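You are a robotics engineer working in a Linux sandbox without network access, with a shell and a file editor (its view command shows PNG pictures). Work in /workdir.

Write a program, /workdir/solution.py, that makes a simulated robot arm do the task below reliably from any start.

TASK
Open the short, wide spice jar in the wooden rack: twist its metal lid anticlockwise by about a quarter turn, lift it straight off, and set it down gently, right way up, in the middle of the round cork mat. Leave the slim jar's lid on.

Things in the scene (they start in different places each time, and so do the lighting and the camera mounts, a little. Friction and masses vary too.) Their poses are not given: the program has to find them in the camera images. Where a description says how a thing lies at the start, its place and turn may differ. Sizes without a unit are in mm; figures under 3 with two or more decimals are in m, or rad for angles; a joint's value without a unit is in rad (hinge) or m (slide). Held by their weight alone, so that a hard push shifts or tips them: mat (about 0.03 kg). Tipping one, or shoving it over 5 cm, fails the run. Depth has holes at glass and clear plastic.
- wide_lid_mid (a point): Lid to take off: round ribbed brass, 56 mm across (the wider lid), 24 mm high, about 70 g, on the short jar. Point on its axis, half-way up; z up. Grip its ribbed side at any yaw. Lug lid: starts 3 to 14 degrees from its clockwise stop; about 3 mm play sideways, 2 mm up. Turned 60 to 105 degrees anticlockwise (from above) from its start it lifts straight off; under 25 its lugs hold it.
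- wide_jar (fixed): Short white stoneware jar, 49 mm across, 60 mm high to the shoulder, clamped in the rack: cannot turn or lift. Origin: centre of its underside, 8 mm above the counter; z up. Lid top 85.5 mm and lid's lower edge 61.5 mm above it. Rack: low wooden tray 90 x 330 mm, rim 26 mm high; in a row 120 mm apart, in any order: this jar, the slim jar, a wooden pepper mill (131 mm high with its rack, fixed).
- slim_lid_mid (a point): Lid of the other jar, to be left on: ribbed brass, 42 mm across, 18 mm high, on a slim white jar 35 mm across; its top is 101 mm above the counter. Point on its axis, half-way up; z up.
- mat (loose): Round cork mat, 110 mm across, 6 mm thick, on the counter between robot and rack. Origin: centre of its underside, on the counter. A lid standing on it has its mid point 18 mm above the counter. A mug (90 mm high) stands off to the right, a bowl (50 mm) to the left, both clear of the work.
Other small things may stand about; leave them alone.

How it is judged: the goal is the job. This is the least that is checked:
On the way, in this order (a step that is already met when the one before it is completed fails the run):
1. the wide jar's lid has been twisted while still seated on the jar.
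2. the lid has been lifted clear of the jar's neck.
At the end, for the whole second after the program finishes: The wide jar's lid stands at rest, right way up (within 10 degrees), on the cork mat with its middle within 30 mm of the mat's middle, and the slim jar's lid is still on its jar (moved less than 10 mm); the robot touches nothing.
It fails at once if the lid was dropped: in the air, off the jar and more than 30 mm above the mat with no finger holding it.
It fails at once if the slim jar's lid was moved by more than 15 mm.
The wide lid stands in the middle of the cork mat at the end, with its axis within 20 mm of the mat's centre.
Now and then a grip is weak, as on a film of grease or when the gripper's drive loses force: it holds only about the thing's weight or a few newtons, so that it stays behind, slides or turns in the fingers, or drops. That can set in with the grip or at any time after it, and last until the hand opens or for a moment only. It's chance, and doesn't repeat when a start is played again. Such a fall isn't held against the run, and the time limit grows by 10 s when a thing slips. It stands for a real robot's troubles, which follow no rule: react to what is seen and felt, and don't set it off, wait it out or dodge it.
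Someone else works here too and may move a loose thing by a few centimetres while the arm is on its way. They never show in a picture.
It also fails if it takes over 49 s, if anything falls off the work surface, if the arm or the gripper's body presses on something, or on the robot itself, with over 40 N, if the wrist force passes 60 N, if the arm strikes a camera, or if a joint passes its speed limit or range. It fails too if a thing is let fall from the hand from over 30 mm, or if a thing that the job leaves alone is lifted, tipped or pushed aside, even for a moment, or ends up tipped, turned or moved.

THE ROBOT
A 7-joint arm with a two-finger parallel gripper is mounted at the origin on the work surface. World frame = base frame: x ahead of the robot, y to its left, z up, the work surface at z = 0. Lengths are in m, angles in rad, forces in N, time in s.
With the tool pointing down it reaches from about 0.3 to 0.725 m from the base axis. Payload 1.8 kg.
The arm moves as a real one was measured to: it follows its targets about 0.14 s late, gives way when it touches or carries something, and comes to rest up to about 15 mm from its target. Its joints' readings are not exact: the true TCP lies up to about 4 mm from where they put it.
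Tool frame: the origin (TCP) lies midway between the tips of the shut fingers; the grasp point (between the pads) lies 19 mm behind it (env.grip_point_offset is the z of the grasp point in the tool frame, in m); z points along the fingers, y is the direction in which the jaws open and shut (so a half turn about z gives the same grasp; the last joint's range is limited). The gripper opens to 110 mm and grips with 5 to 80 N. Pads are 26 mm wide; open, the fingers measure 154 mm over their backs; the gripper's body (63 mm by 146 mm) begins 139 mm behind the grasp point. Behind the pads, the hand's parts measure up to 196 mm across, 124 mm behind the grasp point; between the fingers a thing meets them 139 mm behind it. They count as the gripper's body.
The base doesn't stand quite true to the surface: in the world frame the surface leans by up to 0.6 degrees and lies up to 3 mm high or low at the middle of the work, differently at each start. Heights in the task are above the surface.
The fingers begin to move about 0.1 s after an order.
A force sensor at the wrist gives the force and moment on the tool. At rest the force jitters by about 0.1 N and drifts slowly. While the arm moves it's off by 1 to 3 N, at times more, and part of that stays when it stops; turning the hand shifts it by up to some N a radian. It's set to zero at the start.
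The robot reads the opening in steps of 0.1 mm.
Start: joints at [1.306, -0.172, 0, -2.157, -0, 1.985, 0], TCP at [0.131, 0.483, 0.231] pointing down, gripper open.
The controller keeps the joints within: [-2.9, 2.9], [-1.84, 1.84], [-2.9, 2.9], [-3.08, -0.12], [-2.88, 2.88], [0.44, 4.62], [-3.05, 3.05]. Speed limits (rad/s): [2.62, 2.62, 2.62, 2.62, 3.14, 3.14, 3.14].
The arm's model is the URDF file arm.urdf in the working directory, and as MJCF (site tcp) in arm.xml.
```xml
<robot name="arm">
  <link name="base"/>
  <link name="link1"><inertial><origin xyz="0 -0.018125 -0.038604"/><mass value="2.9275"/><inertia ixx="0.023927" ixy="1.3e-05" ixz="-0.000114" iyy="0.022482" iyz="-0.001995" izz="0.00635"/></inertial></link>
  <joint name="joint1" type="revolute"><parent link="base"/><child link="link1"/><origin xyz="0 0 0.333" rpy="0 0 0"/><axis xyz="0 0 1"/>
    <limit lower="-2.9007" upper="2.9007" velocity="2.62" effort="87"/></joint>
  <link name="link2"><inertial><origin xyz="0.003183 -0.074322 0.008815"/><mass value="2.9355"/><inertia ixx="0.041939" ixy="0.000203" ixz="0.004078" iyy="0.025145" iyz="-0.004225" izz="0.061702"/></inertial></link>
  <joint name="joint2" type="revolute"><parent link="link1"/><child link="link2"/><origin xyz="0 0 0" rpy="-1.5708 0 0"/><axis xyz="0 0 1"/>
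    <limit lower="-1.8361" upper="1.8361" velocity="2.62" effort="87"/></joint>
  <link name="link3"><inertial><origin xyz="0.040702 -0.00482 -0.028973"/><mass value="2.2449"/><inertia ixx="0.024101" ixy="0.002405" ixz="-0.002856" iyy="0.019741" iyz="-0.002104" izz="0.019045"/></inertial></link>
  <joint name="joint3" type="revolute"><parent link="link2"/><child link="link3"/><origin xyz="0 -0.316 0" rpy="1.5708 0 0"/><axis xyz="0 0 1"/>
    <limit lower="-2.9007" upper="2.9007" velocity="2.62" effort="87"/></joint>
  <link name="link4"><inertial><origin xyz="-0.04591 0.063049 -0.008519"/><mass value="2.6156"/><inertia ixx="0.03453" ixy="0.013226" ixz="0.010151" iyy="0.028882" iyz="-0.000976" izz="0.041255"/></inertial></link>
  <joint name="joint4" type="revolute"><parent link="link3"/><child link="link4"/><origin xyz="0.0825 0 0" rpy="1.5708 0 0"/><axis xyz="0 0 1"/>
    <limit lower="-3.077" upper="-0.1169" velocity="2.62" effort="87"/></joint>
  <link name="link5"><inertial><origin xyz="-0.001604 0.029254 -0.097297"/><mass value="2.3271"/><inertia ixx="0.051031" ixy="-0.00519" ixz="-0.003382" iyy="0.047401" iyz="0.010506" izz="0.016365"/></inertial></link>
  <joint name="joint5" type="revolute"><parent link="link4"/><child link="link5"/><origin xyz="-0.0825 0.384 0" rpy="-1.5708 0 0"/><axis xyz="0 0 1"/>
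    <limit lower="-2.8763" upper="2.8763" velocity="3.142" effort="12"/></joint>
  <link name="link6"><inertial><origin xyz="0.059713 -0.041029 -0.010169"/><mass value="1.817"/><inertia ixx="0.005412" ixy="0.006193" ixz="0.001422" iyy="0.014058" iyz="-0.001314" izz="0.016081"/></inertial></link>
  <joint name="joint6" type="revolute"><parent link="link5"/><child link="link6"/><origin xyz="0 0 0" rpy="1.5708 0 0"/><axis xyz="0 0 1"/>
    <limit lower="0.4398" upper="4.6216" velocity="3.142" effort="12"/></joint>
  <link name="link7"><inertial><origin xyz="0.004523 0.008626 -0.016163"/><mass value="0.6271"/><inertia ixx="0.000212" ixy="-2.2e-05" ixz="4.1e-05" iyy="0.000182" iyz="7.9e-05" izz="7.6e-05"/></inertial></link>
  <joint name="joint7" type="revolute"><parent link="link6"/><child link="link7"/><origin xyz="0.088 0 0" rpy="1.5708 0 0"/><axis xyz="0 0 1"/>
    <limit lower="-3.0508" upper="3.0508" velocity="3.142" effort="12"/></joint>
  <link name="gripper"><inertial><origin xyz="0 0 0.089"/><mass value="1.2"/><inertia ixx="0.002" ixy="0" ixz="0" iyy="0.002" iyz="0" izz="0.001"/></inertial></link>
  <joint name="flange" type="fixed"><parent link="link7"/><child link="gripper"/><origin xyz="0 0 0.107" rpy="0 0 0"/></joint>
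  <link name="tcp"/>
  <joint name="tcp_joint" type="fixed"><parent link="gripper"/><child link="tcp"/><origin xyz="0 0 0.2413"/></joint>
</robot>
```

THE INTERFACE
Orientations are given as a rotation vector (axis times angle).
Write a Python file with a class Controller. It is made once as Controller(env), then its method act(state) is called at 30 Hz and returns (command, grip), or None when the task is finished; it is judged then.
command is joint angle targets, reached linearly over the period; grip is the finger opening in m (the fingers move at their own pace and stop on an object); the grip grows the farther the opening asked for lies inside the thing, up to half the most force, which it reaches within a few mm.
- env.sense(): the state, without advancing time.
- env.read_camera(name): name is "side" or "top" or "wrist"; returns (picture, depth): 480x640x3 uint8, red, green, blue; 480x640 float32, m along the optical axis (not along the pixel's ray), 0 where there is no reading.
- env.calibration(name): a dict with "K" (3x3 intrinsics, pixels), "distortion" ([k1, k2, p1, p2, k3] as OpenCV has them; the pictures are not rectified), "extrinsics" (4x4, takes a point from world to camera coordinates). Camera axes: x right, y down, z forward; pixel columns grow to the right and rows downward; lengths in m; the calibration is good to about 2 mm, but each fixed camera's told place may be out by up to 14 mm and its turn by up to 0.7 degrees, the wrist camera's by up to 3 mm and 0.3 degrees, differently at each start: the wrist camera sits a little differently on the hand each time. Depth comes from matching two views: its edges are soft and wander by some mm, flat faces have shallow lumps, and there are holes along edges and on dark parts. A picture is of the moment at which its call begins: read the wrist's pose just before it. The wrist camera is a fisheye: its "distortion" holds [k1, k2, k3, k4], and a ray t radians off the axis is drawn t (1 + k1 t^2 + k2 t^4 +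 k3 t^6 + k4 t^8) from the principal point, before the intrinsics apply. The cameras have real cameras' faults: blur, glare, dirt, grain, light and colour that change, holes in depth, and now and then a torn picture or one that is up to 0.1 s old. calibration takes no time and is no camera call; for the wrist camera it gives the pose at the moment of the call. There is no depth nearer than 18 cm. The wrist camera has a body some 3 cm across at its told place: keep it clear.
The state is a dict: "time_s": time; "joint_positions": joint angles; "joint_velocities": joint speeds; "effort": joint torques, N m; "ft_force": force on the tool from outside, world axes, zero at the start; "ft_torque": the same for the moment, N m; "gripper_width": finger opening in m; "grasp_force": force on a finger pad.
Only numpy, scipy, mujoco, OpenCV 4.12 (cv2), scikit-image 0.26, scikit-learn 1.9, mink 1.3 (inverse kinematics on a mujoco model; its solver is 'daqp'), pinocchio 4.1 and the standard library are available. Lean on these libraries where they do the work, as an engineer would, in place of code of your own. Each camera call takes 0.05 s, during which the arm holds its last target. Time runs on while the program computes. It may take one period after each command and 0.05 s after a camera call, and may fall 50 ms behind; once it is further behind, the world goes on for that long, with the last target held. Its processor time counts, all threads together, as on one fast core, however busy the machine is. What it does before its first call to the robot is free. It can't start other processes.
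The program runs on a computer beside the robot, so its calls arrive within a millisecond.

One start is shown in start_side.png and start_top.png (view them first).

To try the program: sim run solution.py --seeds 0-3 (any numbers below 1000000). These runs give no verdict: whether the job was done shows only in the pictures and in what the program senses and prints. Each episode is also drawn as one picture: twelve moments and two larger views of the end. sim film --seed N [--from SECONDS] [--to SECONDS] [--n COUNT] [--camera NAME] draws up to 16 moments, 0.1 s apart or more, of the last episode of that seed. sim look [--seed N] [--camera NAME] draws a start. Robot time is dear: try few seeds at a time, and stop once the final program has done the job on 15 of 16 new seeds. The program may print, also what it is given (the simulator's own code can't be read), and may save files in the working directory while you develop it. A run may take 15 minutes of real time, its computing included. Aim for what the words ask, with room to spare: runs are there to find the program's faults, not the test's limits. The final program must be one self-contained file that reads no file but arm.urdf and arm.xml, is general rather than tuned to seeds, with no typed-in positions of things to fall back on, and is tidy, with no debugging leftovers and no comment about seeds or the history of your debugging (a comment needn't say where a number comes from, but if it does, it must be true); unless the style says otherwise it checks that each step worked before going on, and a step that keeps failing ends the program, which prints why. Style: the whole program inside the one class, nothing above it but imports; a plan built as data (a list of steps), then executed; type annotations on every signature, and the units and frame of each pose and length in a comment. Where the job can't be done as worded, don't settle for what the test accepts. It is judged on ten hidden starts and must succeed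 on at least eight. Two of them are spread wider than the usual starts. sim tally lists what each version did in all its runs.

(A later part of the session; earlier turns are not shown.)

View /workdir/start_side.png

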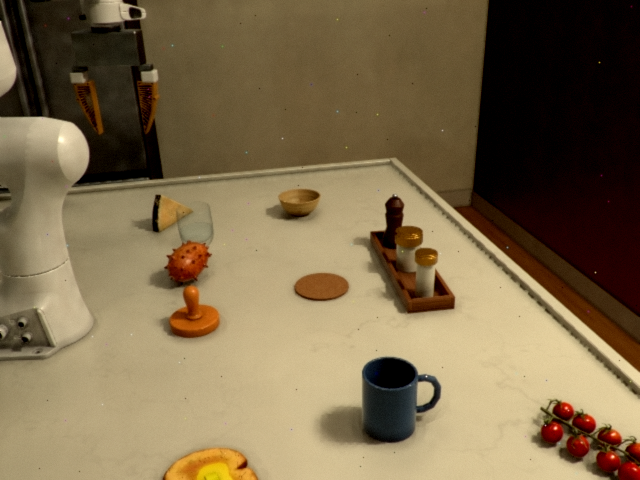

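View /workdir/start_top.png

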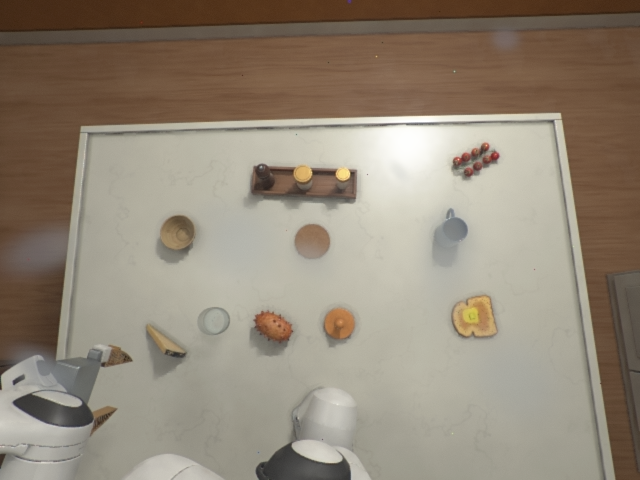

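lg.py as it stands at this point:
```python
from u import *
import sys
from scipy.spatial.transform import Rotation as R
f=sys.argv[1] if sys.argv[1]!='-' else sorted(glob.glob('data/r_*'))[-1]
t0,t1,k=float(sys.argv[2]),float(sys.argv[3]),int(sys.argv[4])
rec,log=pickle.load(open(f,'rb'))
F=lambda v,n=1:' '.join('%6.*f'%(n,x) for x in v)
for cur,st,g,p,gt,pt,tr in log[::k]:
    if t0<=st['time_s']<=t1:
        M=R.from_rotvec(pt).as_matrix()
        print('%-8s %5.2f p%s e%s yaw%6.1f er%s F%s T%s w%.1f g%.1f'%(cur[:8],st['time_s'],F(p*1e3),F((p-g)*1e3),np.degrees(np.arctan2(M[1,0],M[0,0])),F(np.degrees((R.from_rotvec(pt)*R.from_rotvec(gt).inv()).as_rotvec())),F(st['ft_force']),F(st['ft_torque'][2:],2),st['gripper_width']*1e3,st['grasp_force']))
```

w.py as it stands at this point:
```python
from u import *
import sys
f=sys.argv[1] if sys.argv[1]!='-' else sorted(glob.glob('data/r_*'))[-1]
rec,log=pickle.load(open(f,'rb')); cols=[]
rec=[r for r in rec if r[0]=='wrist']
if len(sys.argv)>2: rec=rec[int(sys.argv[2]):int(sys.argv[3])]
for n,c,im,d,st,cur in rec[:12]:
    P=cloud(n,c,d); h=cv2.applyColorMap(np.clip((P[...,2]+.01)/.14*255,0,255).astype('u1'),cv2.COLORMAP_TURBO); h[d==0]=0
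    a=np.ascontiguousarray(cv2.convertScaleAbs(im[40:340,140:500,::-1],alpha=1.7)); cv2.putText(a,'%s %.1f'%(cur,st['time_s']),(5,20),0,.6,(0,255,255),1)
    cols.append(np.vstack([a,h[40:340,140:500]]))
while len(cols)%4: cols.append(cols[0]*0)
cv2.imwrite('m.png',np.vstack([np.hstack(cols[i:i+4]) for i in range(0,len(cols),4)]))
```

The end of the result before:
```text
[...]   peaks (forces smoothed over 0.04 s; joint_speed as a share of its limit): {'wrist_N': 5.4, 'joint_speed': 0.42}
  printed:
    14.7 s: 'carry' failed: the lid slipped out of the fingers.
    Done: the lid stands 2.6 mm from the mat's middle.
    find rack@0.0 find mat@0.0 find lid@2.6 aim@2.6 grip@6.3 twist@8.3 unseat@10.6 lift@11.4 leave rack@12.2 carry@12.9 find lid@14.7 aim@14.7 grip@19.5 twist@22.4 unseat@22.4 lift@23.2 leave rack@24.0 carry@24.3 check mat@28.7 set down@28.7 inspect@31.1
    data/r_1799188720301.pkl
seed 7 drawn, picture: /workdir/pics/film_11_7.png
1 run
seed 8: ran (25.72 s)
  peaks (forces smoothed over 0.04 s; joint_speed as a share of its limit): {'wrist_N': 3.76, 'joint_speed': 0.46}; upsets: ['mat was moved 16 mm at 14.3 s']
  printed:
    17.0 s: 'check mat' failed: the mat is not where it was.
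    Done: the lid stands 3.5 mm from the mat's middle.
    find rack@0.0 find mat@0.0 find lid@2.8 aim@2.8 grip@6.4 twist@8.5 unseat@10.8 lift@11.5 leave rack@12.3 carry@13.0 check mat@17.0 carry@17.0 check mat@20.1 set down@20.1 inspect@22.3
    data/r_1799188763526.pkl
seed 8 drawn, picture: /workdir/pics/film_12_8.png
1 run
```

```bash
cd /workdir; rm -f data/r_1799188660952.pkl; python lg.py data/r_1799188763526.pkl 12.2 20.3 5; echo; python lg.py data/r_1799188720301.pkl 12.2 15 4; python w.py data/r_1799188720301.pkl 9 21; cat -n solution.py | sed -n 110,420p
```

View /workdir/pics/film_11_7.png

```text
leave ra 12.32 p 674.9  169.5  114.9 e   2.9    0.6    0.8 yaw  50.2 er   0.0   -0.1    0.0 F  -0.7    1.4   -0.2 T -0.01 w53.1 g40.0
leave ra 12.53 p 674.0  169.4  117.4 e  24.7    3.4    3.3 yaw  50.2 er   0.0   -0.1    0.0 F   0.6    1.1   -0.8 T -0.02 w53.1 g40.0
leave ra 12.70 p 660.3  168.0  114.5 e  53.0    7.2    0.4 yaw  50.4 er  -0.1    0.4    0.2 F   1.3    1.1   -1.2 T -0.01 w53.1 g40.0
leave ra 12.87 p 627.8  165.0  113.4 e  57.4    8.9   -0.6 yaw  50.8 er  -0.2    0.7    0.7 F   1.4    0.0   -1.2 T -0.02 w53.1 g40.0
carry    13.03 p 587.6  160.3  116.8 e  28.0    5.6    2.2 yaw  51.3 er  -0.3    1.0    1.2 F  -1.1    0.5   -2.3 T -0.02 w53.1 g40.0
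carry    13.20 p 563.3  155.9  121.5 e   3.7    1.2   -5.9 yaw  51.6 er  -0.3    1.1    1.4 F  -2.3    0.8   -2.1 T -0.02 w53.1 g40.0
carry    13.37 p 561.1  155.3  130.4 e   1.7    0.8   -4.1 yaw  51.6 er  -0.1    0.6    1.4 F  -0.8    1.0   -0.5 T -0.01 w53.1 g40.0
carry    13.53 p 562.2  155.4  137.2 e   5.8   10.8    2.7 yaw  51.5 er  -0.0    0.1    1.4 F  -0.1    0.5   -0.4 T -0.02 w56.2 g0.6
carry    13.70 p 560.1  149.7  137.4 e  10.7   27.9    2.8 yaw  51.1 er  -0.1    0.2    0.9 F  -0.2    2.2   -1.0 T -0.01 w56.2 g0.5
carry    13.87 p 552.8  129.4  135.4 e  13.8   40.9    0.9 yaw  50.3 er  -0.3    0.8    0.2 F  -0.5    2.0   -0.5 T -0.02 w53.1 g40.0
carry    14.03 p 544.0   94.0  135.4 e  17.3   45.5    0.9 yaw  50.1 er  -0.3    1.0   -0.1 F  -1.4    2.0   -0.7 T -0.02 w53.1 g40.0
carry    14.20 p 532.4   50.8  136.5 e  18.8   44.7    1.9 yaw  50.0 er  -0.1    1.1   -0.2 F  -0.8    0.9   -0.2 T -0.02 w53.1 g40.0
carry    14.37 p 518.3    6.6  137.3 e  17.1   40.6    2.8 yaw  49.9 er  -0.0    1.1   -0.2 F  -0.1    2.4   -1.3 T -0.02 w53.1 g40.0
carry    14.53 p 504.3  -34.0  137.8 e  13.4   33.2    3.2 yaw  49.9 er   0.1    1.0   -0.3 F  -0.4    1.1   -0.1 T -0.02 w53.1 g40.0
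carry    14.70 p 492.4  -67.4  137.9 e   8.6   22.6    3.4 yaw  49.9 er   0.2    1.0   -0.3 F  -0.9    0.0   -1.2 T -0.01 w53.1 g40.0
carry    14.87 p 484.3  -90.1  137.9 e   3.5    9.7    3.3 yaw  49.8 er   0.3    0.9   -0.3 F  -1.2   -0.1   -1.8 T -0.02 w53.1 g40.0
carry    15.03 p 481.1  -99.8  137.5 e   0.4    0.3   11.7 yaw  49.8 er   0.3    0.8   -0.3 F  -0.9    0.1   -0.1 T -0.02 w53.1 g40.0
carry    15.20 p 481.5  -99.5  130.5 e   0.8    0.7   34.8 yaw  50.0 er   0.1    0.1   -0.2 F  -0.1    1.4   -0.1 T -0.03 w53.1 g40.0
carry    15.37 p 478.6  -97.6  108.6 e  -2.1    2.5   47.1 yaw  50.1 er  -0.0   -0.6   -0.0 F  -0.5    1.7   -0.7 T -0.01 w53.1 g40.0
carry    15.53 p 475.2  -97.0   74.7 e  -5.5    3.1   31.6 yaw  50.2 er  -0.1   -0.5    0.0 F  -0.8    2.3   -0.6 T -0.02 w53.1 g40.0
carry    15.70 p 473.0  -96.8   49.2 e  -7.7    3.3    6.7 yaw  50.2 er  -0.0    0.1    0.0 F   0.5    0.4   -2.0 T -0.02 w53.1 g40.0
carry    15.87 p 472.8  -96.8   43.4 e  -7.8    3.3    1.0 yaw  50.2 er   0.0    0.3    0.0 F  -0.5    0.9   -0.2 T -0.02 w53.1 g40.0
carry    16.03 p 474.6  -97.2   43.9 e  -6.1    2.9    1.5 yaw  50.2 er  -0.0   -0.0    0.0 F  -0.4    0.9   -1.0 T -0.02 w53.1 g40.0
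carry    16.20 p 475.6  -97.9   44.6 e  -5.1    2.2    2.1 yaw  50.1 er  -0.1   -0.1   -0.0 F  -0.5    0.9   -1.2 T -0.01 w53.1 g40.0
carry    16.37 p 477.0  -99.2   45.6 e  -3.7    0.9    3.2 yaw  50.1 er  -0.1   -0.3   -0.0 F  -0.5    1.1   -0.9 T -0.02 w53.1 g40.0
carry    16.53 p 478.4 -100.1   46.1 e  -2.2   -0.0    3.7 yaw  50.1 er  -0.1   -0.4   -0.0 F  -0.7    1.0   -0.7 T -0.02 w53.1 g40.0
carry    16.70 p 479.8 -100.5   44.8 e  -0.9   -0.4    2.3 yaw  50.1 er  -0.1   -0.3   -0.0 F  -0.4    1.1   -0.7 T -0.02 w53.1 g40.0
carry    16.87 p 480.7 -100.7   42.6 e   0.1   -0.6    0.2 yaw  50.2 er  -0.1   -0.1    0.0 F  -0.6    0.8   -1.0 T -0.02 w53.1 g40.0
carry    17.18 p 481.7 -100.9   41.3 e   1.0   -0.8   -3.4 yaw  50.2 er  -0.1   -0.0    0.0 F  -0.8    1.2   -0.6 T -0.02 w53.1 g40.0
carry    17.35 p 482.9 -101.2   42.6 e   2.2   -1.1  -25.0 yaw  50.2 er  -0.1   -0.1    0.0 F  -0.6    1.5   -1.5 T -0.02 w53.1 g40.0
carry    17.52 p 485.3 -101.6   54.2 e   4.7   -1.5  -48.5 yaw  50.2 er   0.1    0.5    0.0 F  -0.5    0.3   -2.6 T -0.02 w53.1 g40.0
carry    17.68 p 489.0 -102.2   85.9 e   8.4   -2.1  -43.6 yaw  50.2 er   0.1    0.7    0.1 F  -0.7    1.3   -0.8 T -0.01 w53.1 g40.0
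carry    17.85 p 491.2 -102.4  120.2 e   9.5   -4.0  -14.3 yaw  50.2 er   0.1    0.1    0.1 F  -0.4    1.7    0.6 T -0.02 w53.1 g40.0
carry    18.02 p 491.1 -101.3  133.1 e   2.9  -14.1   -1.4 yaw  50.3 er  -0.0   -0.4    0.2 F  -1.1    0.7    0.3 T -0.03 w53.1 g40.0
carry    18.18 p 492.0  -95.4  133.1 e   2.7   -9.9    3.2 yaw  51.0 er  -0.0   -0.3    0.9 F  -0.6    1.0   -0.8 T -0.02 w53.1 g40.0
carry    18.35 p 491.9  -91.0  130.8 e   2.7   -5.5   26.2 yaw  51.4 er  -0.0   -0.1    1.2 F  -0.9    1.4    0.7 T -0.02 w53.1 g40.0
carry    18.52 p 492.4  -90.7  112.9 e   3.2   -5.1   42.8 yaw  51.4 er  -0.0   -0.1    1.3 F  -1.0    0.4    1.0 T -0.02 w53.1 g40.0
carry    18.68 p 491.7  -90.5   77.9 e   2.4   -5.0   33.0 yaw  51.4 er   0.0    0.0    1.3 F   0.0    1.4   -1.2 T -0.02 w53.1 g40.0
carry    18.85 p 489.4  -90.2   46.1 e   0.1   -4.6    5.9 yaw  51.4 er   0.1    0.6    1.3 F  -0.2    1.2   -2.0 T -0.02 w53.1 g40.0
carry    19.02 p 488.7  -90.0   34.8 e  -0.6   -4.5   -5.5 yaw  51.4 er   0.2    1.0    1.2 F  -0.6    0.7   -1.7 T -0.02 w53.1 g40.0
carry    19.18 p 490.7  -89.8   35.2 e   1.4   -4.3   -5.0 yaw  51.1 er   0.1    0.7    0.9 F  -0.9    0.7   -0.8 T -0.02 w53.1 g40.0
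carry    19.35 p 492.4  -88.1   36.1 e   3.1   -2.6   -4.2 yaw  50.7 er   0.1    0.4    0.6 F  -0.4    0.7   -0.6 T -0.02 w53.1 g40.0
carry    19.52 p 494.0  -86.5   38.3 e   4.8   -1.0   -1.9 yaw  50.4 er   0.0    0.2    0.3 F   0.0    1.4   -0.8 T -0.02 w53.1 g40.0
carry    19.68 p 494.4  -86.0   40.5 e   5.1   -0.5    0.3 yaw  50.2 er  -0.0   -0.1    0.1 F  -0.8    1.4   -0.4 T -0.02 w53.1 g40.0
carry    19.85 p 492.3  -85.6   41.2 e   3.0   -0.1    0.9 yaw  50.2 er  -0.0   -0.0    0.0 F  -0.5    1.2   -0.7 T -0.02 w53.1 g40.0
carry    20.02 p 489.7  -85.2   40.8 e   0.4    0.4    0.6 yaw  50.1 er   0.0    0.1   -0.0 F  -0.5    1.1   -1.1 T -0.02 w53.1 g40.0

leave ra 12.30 p 717.8  -42.9  119.4 e   8.4   -0.2    2.8 yaw  37.4 er   0.1   -0.1    0.0 F   0.3   -0.7   -0.6 T -0.01 w53.2 g40.0
leave ra 12.43 p 715.9  -42.8  119.4 e  30.9   -2.5    2.7 yaw  37.4 er   0.1   -0.0    0.0 F   0.6   -0.8   -0.7 T  0.00 w53.2 g40.0
leave ra 12.57 p 704.6  -42.2  117.1 e  53.5   -5.3    0.5 yaw  37.4 er   0.1    0.2   -0.0 F   1.5   -1.0   -1.3 T -0.00 w53.2 g40.0
leave ra 12.70 p 681.3  -40.8  116.0 e  60.8   -6.9   -0.7 yaw  37.4 er   0.2    0.4   -0.1 F   0.2   -1.0   -0.8 T -0.01 w56.0 g0.4
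leave ra 12.83 p 649.9  -37.9  118.4 e  45.1   -5.5    1.8 yaw  37.4 er   0.3    0.6   -0.0 F  -0.3    0.1   -0.1 T  0.00 w56.2 g0.0
carry    12.97 p 622.3  -34.9  123.0 e  18.2   -2.6    4.0 yaw  37.5 er   0.4    0.8    0.1 F  -1.5    0.5    0.4 T  0.00 w49.6 g0.0
carry    13.10 p 608.1  -33.4  126.9 e   3.9   -1.1    8.0 yaw  37.5 er   0.4    0.9    0.1 F  -1.0   -0.7    0.6 T  0.00 w47.1 g0.0
carry    13.23 p 604.9  -33.2  127.7 e   0.7   -0.8    8.8 yaw  37.5 er   0.4    0.7    0.1 F  -0.3   -0.5    0.3 T  0.00 w47.0 g0.0
carry    13.37 p 605.2  -33.1  125.3 e   1.1   -0.7    6.4 yaw  37.5 er   0.4    0.5    0.1 F   0.2   -1.2    0.2 T -0.00 w47.0 g0.0
carry    13.50 p 605.1  -32.6  122.4 e   1.0   -0.2    3.5 yaw  37.6 er   0.4    0.3    0.1 F   0.2   -0.6    0.1 T -0.00 w47.0 g0.0
carry    13.63 p 604.9  -31.9  120.1 e   0.7    0.4    1.2 yaw  37.6 er   0.4    0.2    0.2 F  -0.0   -0.8    0.2 T -0.01 w47.0 g0.0
carry    13.77 p 604.7  -31.5  118.6 e   0.5    0.9   -1.1 yaw  37.7 er   0.4    0.1    0.2 F   0.0   -0.9   -0.0 T -0.00 w47.0 g0.0
carry    13.90 p 604.7  -31.3  118.6 e   0.6    1.1  -18.0 yaw  37.7 er   0.4    0.0    0.3 F  -0.3   -0.7   -1.1 T  0.00 w51.8 g0.0
carry    14.03 p 605.3  -31.2  125.3 e   1.1    1.1  -31.5 yaw  37.7 er   0.4   -0.3    0.3 F   0.1   -1.1   -1.7 T -0.01 w97.7 g0.0
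carry    14.17 p 603.7  -31.0  142.6 e  -0.4    1.3  -17.4 yaw  37.7 er   0.4   -0.5    0.3 F  -0.1   -1.0    0.9 T  0.00 w109.2 g0.0
carry    14.30 p 603.5  -30.9  158.1 e  -0.7    1.4   -1.9 yaw  37.7 er   0.4   -0.9    0.3 F  -0.5   -0.9    1.0 T -0.01 w110.0 g0.0
carry    14.43 p 602.3  -30.8  162.6 e  -1.9    1.5    2.6 yaw  37.7 er   0.4   -0.9    0.3 F  -0.2   -0.8    0.4 T -0.00 w110.0 g0.0
carry    14.57 p 600.7  -30.7  162.2 e  -3.5    1.6    2.2 yaw  37.7 er   0.4   -0.6    0.3 F   0.2   -0.8   -0.3 T -0.00 w110.0 g0.0
carry    14.70 p 599.4  -30.6  161.8 e  -4.8    1.7    1.8 yaw  37.7 er   0.4   -0.4    0.3 F  -0.0   -0.7   -0.3 T  0.00 w110.0 g0.0
aim      14.98 p 599.6  -30.6  161.3 e  -4.4    1.8    1.3 yaw  37.7 er   0.5   -0.2    1.5 F   0.2   -1.2   -0.1 T -0.00 w110.0 g0.0
   110	            self.Step("aim", self.aim, resume_at="find lid", attempts=4),
   111	            self.Step("grip", self.grip, resume_at="aim", attempts=4),
   112	            self.Step("twist", self.twist, resume_at="grip", attempts=5),
   113	            self.Step("unseat", self.unseat, resume_at="aim", attempts=4),
   114	            self.Step("lift", self.lift, resume_at="aim", attempts=4),
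   115	            self.Step("leave rack", self.leave_rack, resume_at="find lid", attempts=3),
   116	            self.Step("carry", self.carry, resume_at="find lid", attempts=3),
   117	            self.Step("check mat", self.check_mat, resume_at="carry", attempts=5),
   118	            self.Step("set down", self.set_down, resume_at="inspect", attempts=3),
   119	            self.Step("inspect", self.inspect, resume_at="find lid", attempts=3),
   120	        ])
   121	
   122	    def act(self, state: dict[str, Any]) -> Command | None:
   123	        self.update(state)
   124	        return next(self.program, None)
   125	
   126	    def execute(self, plan: list[Step]) -> Motion:
   127	        """Runs the steps in order, going back after a failure until a step runs out of tries."""
   128	        names = [step.name for step in plan]
   129	        index = 0
   130	        while index < len(plan):
   131	            step = plan[index]
   132	            problem = yield from step.action()
   133	            if problem is None:
   134	                index += 1
   135	                continue
   136	            self.failures[step.name] += 1
   137	            if self.failures[step.name] >= step.attempts:
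   138	                print(f"Giving up: '{step.name}' failed {step.attempts} times: {problem}.")
   139	                return
   140	            print(f"{self.state['time_s']:.1f} s: '{step.name}' failed: {problem}.")
   141	            index = names.index(step.resume_at)
   142	        print(f"Done: the lid stands {1000 * self.off_centre():.1f} mm from the mat's middle.")
   143	
   144	    # ------------------------------------------------------------------ steps
   145	
   146	    def find_rack(self) -> Outcome:
   147	        """Places the rack roughly, from the two fixed cameras in turn."""
   148	        yield from self.hold(self.PERIOD)
   149	        row = self.detect_row(self.scan(("top", "side")[self.failures["find rack"] % 2]))
   150	        if row is None:
   151	            return "no row of three tall things in view"
   152	        self.rack_centre = row.mean(axis=0)
   153	        along = row[2] - row[0]  # m, world xy
   154	        across = np.array([along[1], -along[0]])
   155	        across *= np.sign(across @ self.rack_centre)
   156	        self.rack_yaw = float(np.arctan2(across[1], across[0]))
   157	        return None
   158	
   159	    def find_mat(self) -> Outcome:
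   160	        yield from self.go_to_lookout(self.failures["find mat"])
   161	        self.overview = self.scan("wrist")
   162	        self.mat = self.detect_mat(self.overview)
   163	        return None if self.mat else "no mat in view"
   164	
   165	    def find_lid(self) -> Outcome:
   166	        """Looks for the lid from here, then from a lookout; on the jar it fixes the rack's line."""
   167	        lid = self.detect_lid(self.scan("wrist"))
   168	        if lid is None:
   169	            yield from self.go_to_lookout(self.failures["find lid"])
   170	            lid = self.detect_lid(self.scan("wrist"))
   171	        if lid is None:
   172	            return "no wide lid in view that is the right way up"
   173	        self.lid = lid
   174	        if self.on_jar(lid):
   175	            across = self.across_rack()
   176	            self.rack_centre += across * (across @ (lid.centre[:2] - self.rack_centre))
   177	        return None
   178	
   179	    def aim(self) -> Outcome:
   180	        """Measures the lid from close above and lines the open hand up on its axis."""
   181	        self.opening = self.WIDE_OPEN
   182	        turn = self.pointing_down(self.rack_yaw - self.FULL_TWIST / 2)
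   183	        yield from self.travel(np.r_[self.lid.centre[:2], self.TRAVEL_Z], turn)
   184	        scan = self.scan("wrist")
   185	        lid = self.detect_lid(scan)
   186	        if lid is None:
   187	            return "the lid is not below the hand"
   188	        self.lid = lid
   189	        if np.linalg.norm(lid.centre[:2] - self.goal[:2]) > 0.02:
   190	            yield from self.travel(np.r_[lid.centre[:2], self.TRAVEL_Z], turn)
   191	            scan = self.scan("wrist")
   192	            self.lid = self.detect_lid(scan) or lid
   193	        turn = self.free_grasp(scan, turn)
   194	        if turn is None:
   195	            return "there is no room for the fingers round the lid"
   196	        self.opening = self.AJAR
   197	        if (turn * self.goal_turn.inv()).magnitude() > 0.05:
   198	            yield from self.move(self.goal, turn)
   199	        yield from self.move(self.lid.centre + turn.apply([0, 0, -0.012]), turn, speed=0.12)
   200	        arrived = yield from self.settle(0.001)
   201	        return None if arrived else "the arm does not reach the lid's axis"
   202	
   203	    def grip(self) -> Outcome:
   204	        """Lowers the fingers round the lid and closes them on it."""
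   205	        target = self.lid.centre + self.goal_turn.apply([0, 0, self.GRIP_DEPTH])  # m, world
   206	        bumped = yield from self.feel_towards(target, 0.04, self.BUMP_FORCE)
   207	        if bumped:
   208	            return "the fingers met something on the way down"
   209	        yield from self.settle(0.001)
   210	        for _ in range(2):
   211	            self.opening = self.SQUEEZE
   212	            yield from self.hold(0.5, trimming=False)
   213	            if self.holding_firmly():
   214	                self.accept_seat()
   215	                return None
   216	            yield from self.let_go()
   217	        return "the grip is empty or weak"
   218	
   219	    def twist(self) -> Outcome:
   220	        """Turns the lid by what is due: a quarter turn at first, a little more if it was caught."""
   221	        if not self.twist_due or not self.on_jar(self.lid):
   222	            return None
   223	        turned = yield from self.turn_lid()
   224	        if not turned:
   225	            yield from self.let_go()
   226	            return "the grip weakened or the lid would not turn"
   227	        return None
   228	
   229	    def unseat(self) -> Outcome:
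   230	        """Eases the lid up past its lugs, turning it further if a slip left it short."""
   231	        while (yield from self.feel_towards(self.seat + [0, 0, self.LUG_LIFT], 0.02, self.LUG_FORCE)):
   232	            yield from self.move(self.seat, speed=0.02)
   233	            yield from self.settle(0.001)
   234	            self.twist_due = self.EXTRA_TWIST
   235	            swung = (self.goal_turn * self.pointing_down(self.rack_yaw).inv()).as_rotvec()[2]  # rad
   236	            may_turn = self.on_jar(self.lid) and swung + self.twist_due < np.pi / 2
   237	            if not (may_turn and (yield from self.turn_lid())):
   238	                yield from self.let_go()
   239	                return "the lugs still hold the lid"
   240	        return (yield from self.confirm_lifted())
   241	
   242	    def lift(self) -> Outcome:
   243	        """Lifts the lid straight up until it is clear of the neck."""
   244	        caught = yield from self.feel_towards(self.seat + [0, 0, self.LIFT], 0.045, self.LUG_FORCE)
   245	        if caught:
   246	            yield from self.put_back()
   247	            return "the lid caught on the way up"
   248	        return (yield from self.confirm_lifted())
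   249	
   250	    def leave_rack(self) -> Outcome:
   251	        """Takes the lid out square to the rack, so that it passes none of the jar's neighbours."""
   252	        level = max(self.goal[2], self.LID_THICKNESS + self.LIFT)  # m, world z
   253	        if level - self.goal[2] > 0.005:
   254	            yield from self.move(np.r_[self.goal[:2], level], keep_going=self.holding)
   255	        across = self.across_rack()
   256	        way_out = 0.11 + across @ (self.goal[:2] - self.rack_centre)  # m
   257	        if way_out > 0:
   258	            yield from self.move(np.r_[self.goal[:2] - way_out * across, level],
   259	                                 keep_going=self.holding)
   260	        return (yield from self.confirm_held())
   261	
   262	    def carry(self) -> Outcome:
   263	        """Brings the lid to just above the mat, sinking on the way as far as the path is clear."""
   264	        hover = self.mat.centre + [0, 0, self.HOVER]  # m, world
   265	        level = self.highest_on_path(self.goal[:2], hover[:2]) + 0.02  # m, world z
   266	        waypoints = [np.r_[end[:2], level] for end in (self.goal, hover) if level > end[2] + 0.005]
   267	        for waypoint in [*waypoints, hover]:  # m, world
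   268	            yield from self.move(waypoint, speed=0.2, keep_going=self.holding)
   269	        yield from self.settle(0.003)
   270	        return (yield from self.confirm_held())
   271	
   272	    def check_mat(self) -> Outcome:
   273	        """Checks that the mat, which someone may have moved, is under the lid."""
   274	        mat = self.detect_mat(self.scan("wrist"))
   275	        if mat is None:
   276	            vantage = self.goal + self.goal_turn.apply(
   277	                [-0.05, 0, -0.09 - 0.02 * self.failures["check mat"]])  # m, world
   278	            yield from self.move(vantage, speed=0.15)
   279	            yield from self.hold(0.4)
   280	            self.mat = self.detect_mat(self.scan("wrist")) or self.mat
   281	            return "the mat was not to be seen under the lid"
   282	        self.mat = mat
   283	        if np.linalg.norm(mat.centre[:2] - self.goal[:2]) > self.CENTRED / 2:
   284	            return "the mat is not where it was"
   285	        return None
   286	
   287	    def set_down(self) -> Outcome:
   288	        """Lowers the lid until the mat bears it, and only then opens the hand."""
   289	        target = self.mat.centre - [0, 0, 0.008]  # beyond any possible touch, m, world
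   290	        landed = yield from self.feel_towards(target, 0.018, self.TOUCH_FORCE)
   291	        yield from self.let_go()
   292	        return None if landed else "the lid was not felt to land"
   293	
   294	    def inspect(self) -> Outcome:
   295	        """Backs off upwards and checks that the lid stands level in the middle of the mat."""
   296	        yield from self.move(np.r_[self.goal[:2], self.mat.centre[2] + 0.06], speed=0.1)
   297	        self.opening = self.WIDE_OPEN
   298	        yield from self.travel(np.r_[self.goal[:2], self.TRAVEL_Z], self.goal_turn)
   299	        for _ in range(3):
   300	            scan = self.scan("wrist")
   301	            self.mat = self.detect_mat(scan) or self.mat
   302	            lid = self.detect_lid(scan)
   303	            if lid:
   304	                break
   305	        else:
   306	            return "the lid is not in view"
   307	        self.lid = lid
   308	        if self.off_centre() > self.CENTRED or lid.normal[2] < np.cos(np.radians(8)):
   309	            return "the lid does not stand level in the middle of the mat"
   310	        return None
   311	
   312	    # ------------------------------------------------------------------ state
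   313	
   314	    def update(self, state: dict[str, Any]) -> None:
   315	        self.state = state
   316	        self.force = np.asarray(state["ft_force"])  # on the tool, N, world
   317	        self.measured.update(np.asarray(state["joint_positions"]))
   318	        pose = self.measured.get_transform_frame_to_world("tcp", "site").as_matrix()
   319	        self.tcp, self.tcp_turn = pose[:3, 3], Rotation.from_matrix(pose[:3, :3])  # m, world
   320	
   321	    def holding(self) -> bool:
   322	        """Whether something as wide as the lid keeps the fingers apart."""
   323	        return abs(self.state["gripper_width"] - 2 * self.LID_RADIUS) < 0.006
   324	
   325	    def holding_firmly(self) -> bool:
   326	        return self.holding() and self.state["grasp_force"] > self.FIRM_GRIP
   327	
   328	    def across_rack(self) -> np.ndarray:
   329	        """Unit vector across the rack, away from the robot, world xy."""
   330	        return np.array([np.cos(self.rack_yaw), np.sin(self.rack_yaw)])
   331	
   332	    def on_jar(self, lid: Disc) -> bool:
   333	        in_rack = np.linalg.norm(lid.centre[:2] - self.rack_centre) < 1.5 * self.RACK_PITCH
   334	        return bool(in_rack and abs(lid.height - self.SEATED_HEIGHT) < 0.004)
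   335	
   336	    def off_centre(self) -> float:
   337	        """Distance from the lid's axis to the mat's middle, as last seen, m, world xy."""
   338	        return float(np.linalg.norm(self.lid.centre[:2] - self.mat.centre[:2]))
   339	
   340	    # ------------------------------------------------------------------ motion
   341	
   342	    @staticmethod
   343	    def pointing_down(yaw: float) -> Rotation:
   344	        """Tool orientation in the world with the fingers down and tool x at this yaw (rad)."""
   345	        return Rotation.from_euler("xz", [np.pi, yaw])
   346	
   347	    def command(self, trimming: bool = True) -> Command:
   348	        """One period's command for the goal pose; when slow, the trim integrates the error."""
   349	        self.past_goals.append((self.goal, self.goal_turn))
   350	        due, due_turn = self.past_goals[0]  # where the TCP should be by now, m, world
   351	        slow = (np.linalg.norm(self.goal - due) < 0.009
   352	                and np.abs(self.state["joint_velocities"]).max() < 0.2)
   353	        if trimming and slow:
   354	            error = np.r_[due - self.tcp, (due_turn * self.tcp_turn.inv()).as_rotvec()]
   355	            bound = np.repeat([0.004, 0.012], 3)  # m, rad
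   356	            self.trim += 3.0 * self.PERIOD * np.clip(error, -bound, bound)
   357	            self.trim = np.clip(self.trim, -5 * bound, 5 * bound)
   358	        turn = Rotation.from_rotvec(self.trim[3:]) * self.goal_turn
   359	        self.tool_task.set_target(mink.SE3.from_rotation_and_translation(
   360	            mink.SO3.from_matrix(turn.as_matrix()), self.goal + self.trim[:3]))
   361	        velocity = mink.solve_ik(self.commanded, [self.tool_task, self.posture_task],
   362	                                 self.PERIOD, "daqp", damping=1e-4, limits=self.limits)
   363	        self.commanded.integrate_inplace(velocity, self.PERIOD)
   364	        return self.commanded.q, self.opening
   365	
   366	    def accept_seat(self) -> None:
   367	        """Takes the TCP's position as the goal and the seat, leaving the arm's command as it is."""
   368	        self.trim[:3] += self.goal - self.tcp
   369	        self.goal = self.seat = self.tcp
   370	        self.past_goals.clear()
   371	
   372	    def hold(self, seconds: float, trimming: bool = True) -> Motion:
   373	        for _ in range(round(seconds / self.PERIOD)):
   374	            yield self.command(trimming)
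   375	
   376	    def ease(self, seconds: float) -> np.ndarray:
   377	        """Share of a move done after each period, starting and ending at rest."""
   378	        share = np.linspace(0, 1, int(np.ceil(seconds / self.PERIOD)) + 1)[1:]
   379	        return (1 - np.cos(np.pi * share)) / 2
   380	
   381	    def move(self, target: np.ndarray, turn: Rotation | None = None, speed: float = 0.25,
   382	             keep_going: Callable[[], bool] | None = None) -> Motion:
   383	        """Moves the TCP straight to a pose (m, world) at up to the given mean speed (m/s)."""
   384	        start, start_turn = self.goal, self.goal_turn
   385	        swing = np.zeros(3) if turn is None else (turn * start_turn.inv()).as_rotvec()  # world
   386	        seconds = 0.2 + max(np.linalg.norm(target - start) / speed, np.linalg.norm(swing))
   387	        for share in self.ease(seconds):
   388	            if keep_going and not keep_going():
   389	                return
   390	            self.goal = start + share * (target - start)
   391	            self.goal_turn = Rotation.from_rotvec(share * swing) * start_turn
   392	            yield self.command()
   393	
   394	    def travel(self, target: np.ndarray, turn: Rotation) -> Motion:
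   395	        """Rises above the things, moves to a pose (m, world) and comes to rest for a picture."""
   396	        if self.goal[2] < self.TRAVEL_Z - 0.005:
   397	            yield from self.move(np.r_[self.goal[:2], self.TRAVEL_Z])
   398	        yield from self.move(target, turn, speed=0.3)
   399	        yield from self.hold(0.4)
   400	
   401	    def go_to_lookout(self, attempt: int) -> Motion:
   402	        """Goes to look over the counter in front of the rack, from a new spot at each attempt."""
   403	        # From the rack's centre, m: across it away from the robot, and along it to the left.
   404	        offsets = [(-0.19, 0.0), (-0.12, -0.12), (-0.12, 0.12), (-0.27, -0.1), (-0.27, 0.1)]
   405	        offset = Rotation.from_euler("z", self.rack_yaw).apply([*offsets[attempt], 0])  # m, world
   406	        yield from self.travel(np.r_[self.rack_centre, self.LOOKOUT_Z] + offset,
   407	                               self.pointing_down(self.rack_yaw))
   408	
   409	    def settle(self, tolerance: float) -> Generator[Command, None, bool]:
   410	        """Waits for the TCP to come within a tolerance (m) of the goal; False if it stays far."""
   411	        for _ in range(round(1.5 / self.PERIOD)):
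   412	            yield self.command()
   413	            still = np.abs(self.state["joint_velocities"]).max() < 0.03
   414	            if still and np.linalg.norm(self.goal - self.tcp) < tolerance:
   415	                break
   416	        return bool(np.linalg.norm(self.goal - self.tcp) < 4 * tolerance)
   417	
   418	    def feel_towards(self, target: np.ndarray, speed: float,
   419	                     limit: float) -> Generator[Command, None, bool]:
   420	        """Creeps (m/s) to a point (m, world); stops with True once resisted by the limit (N)."""
```

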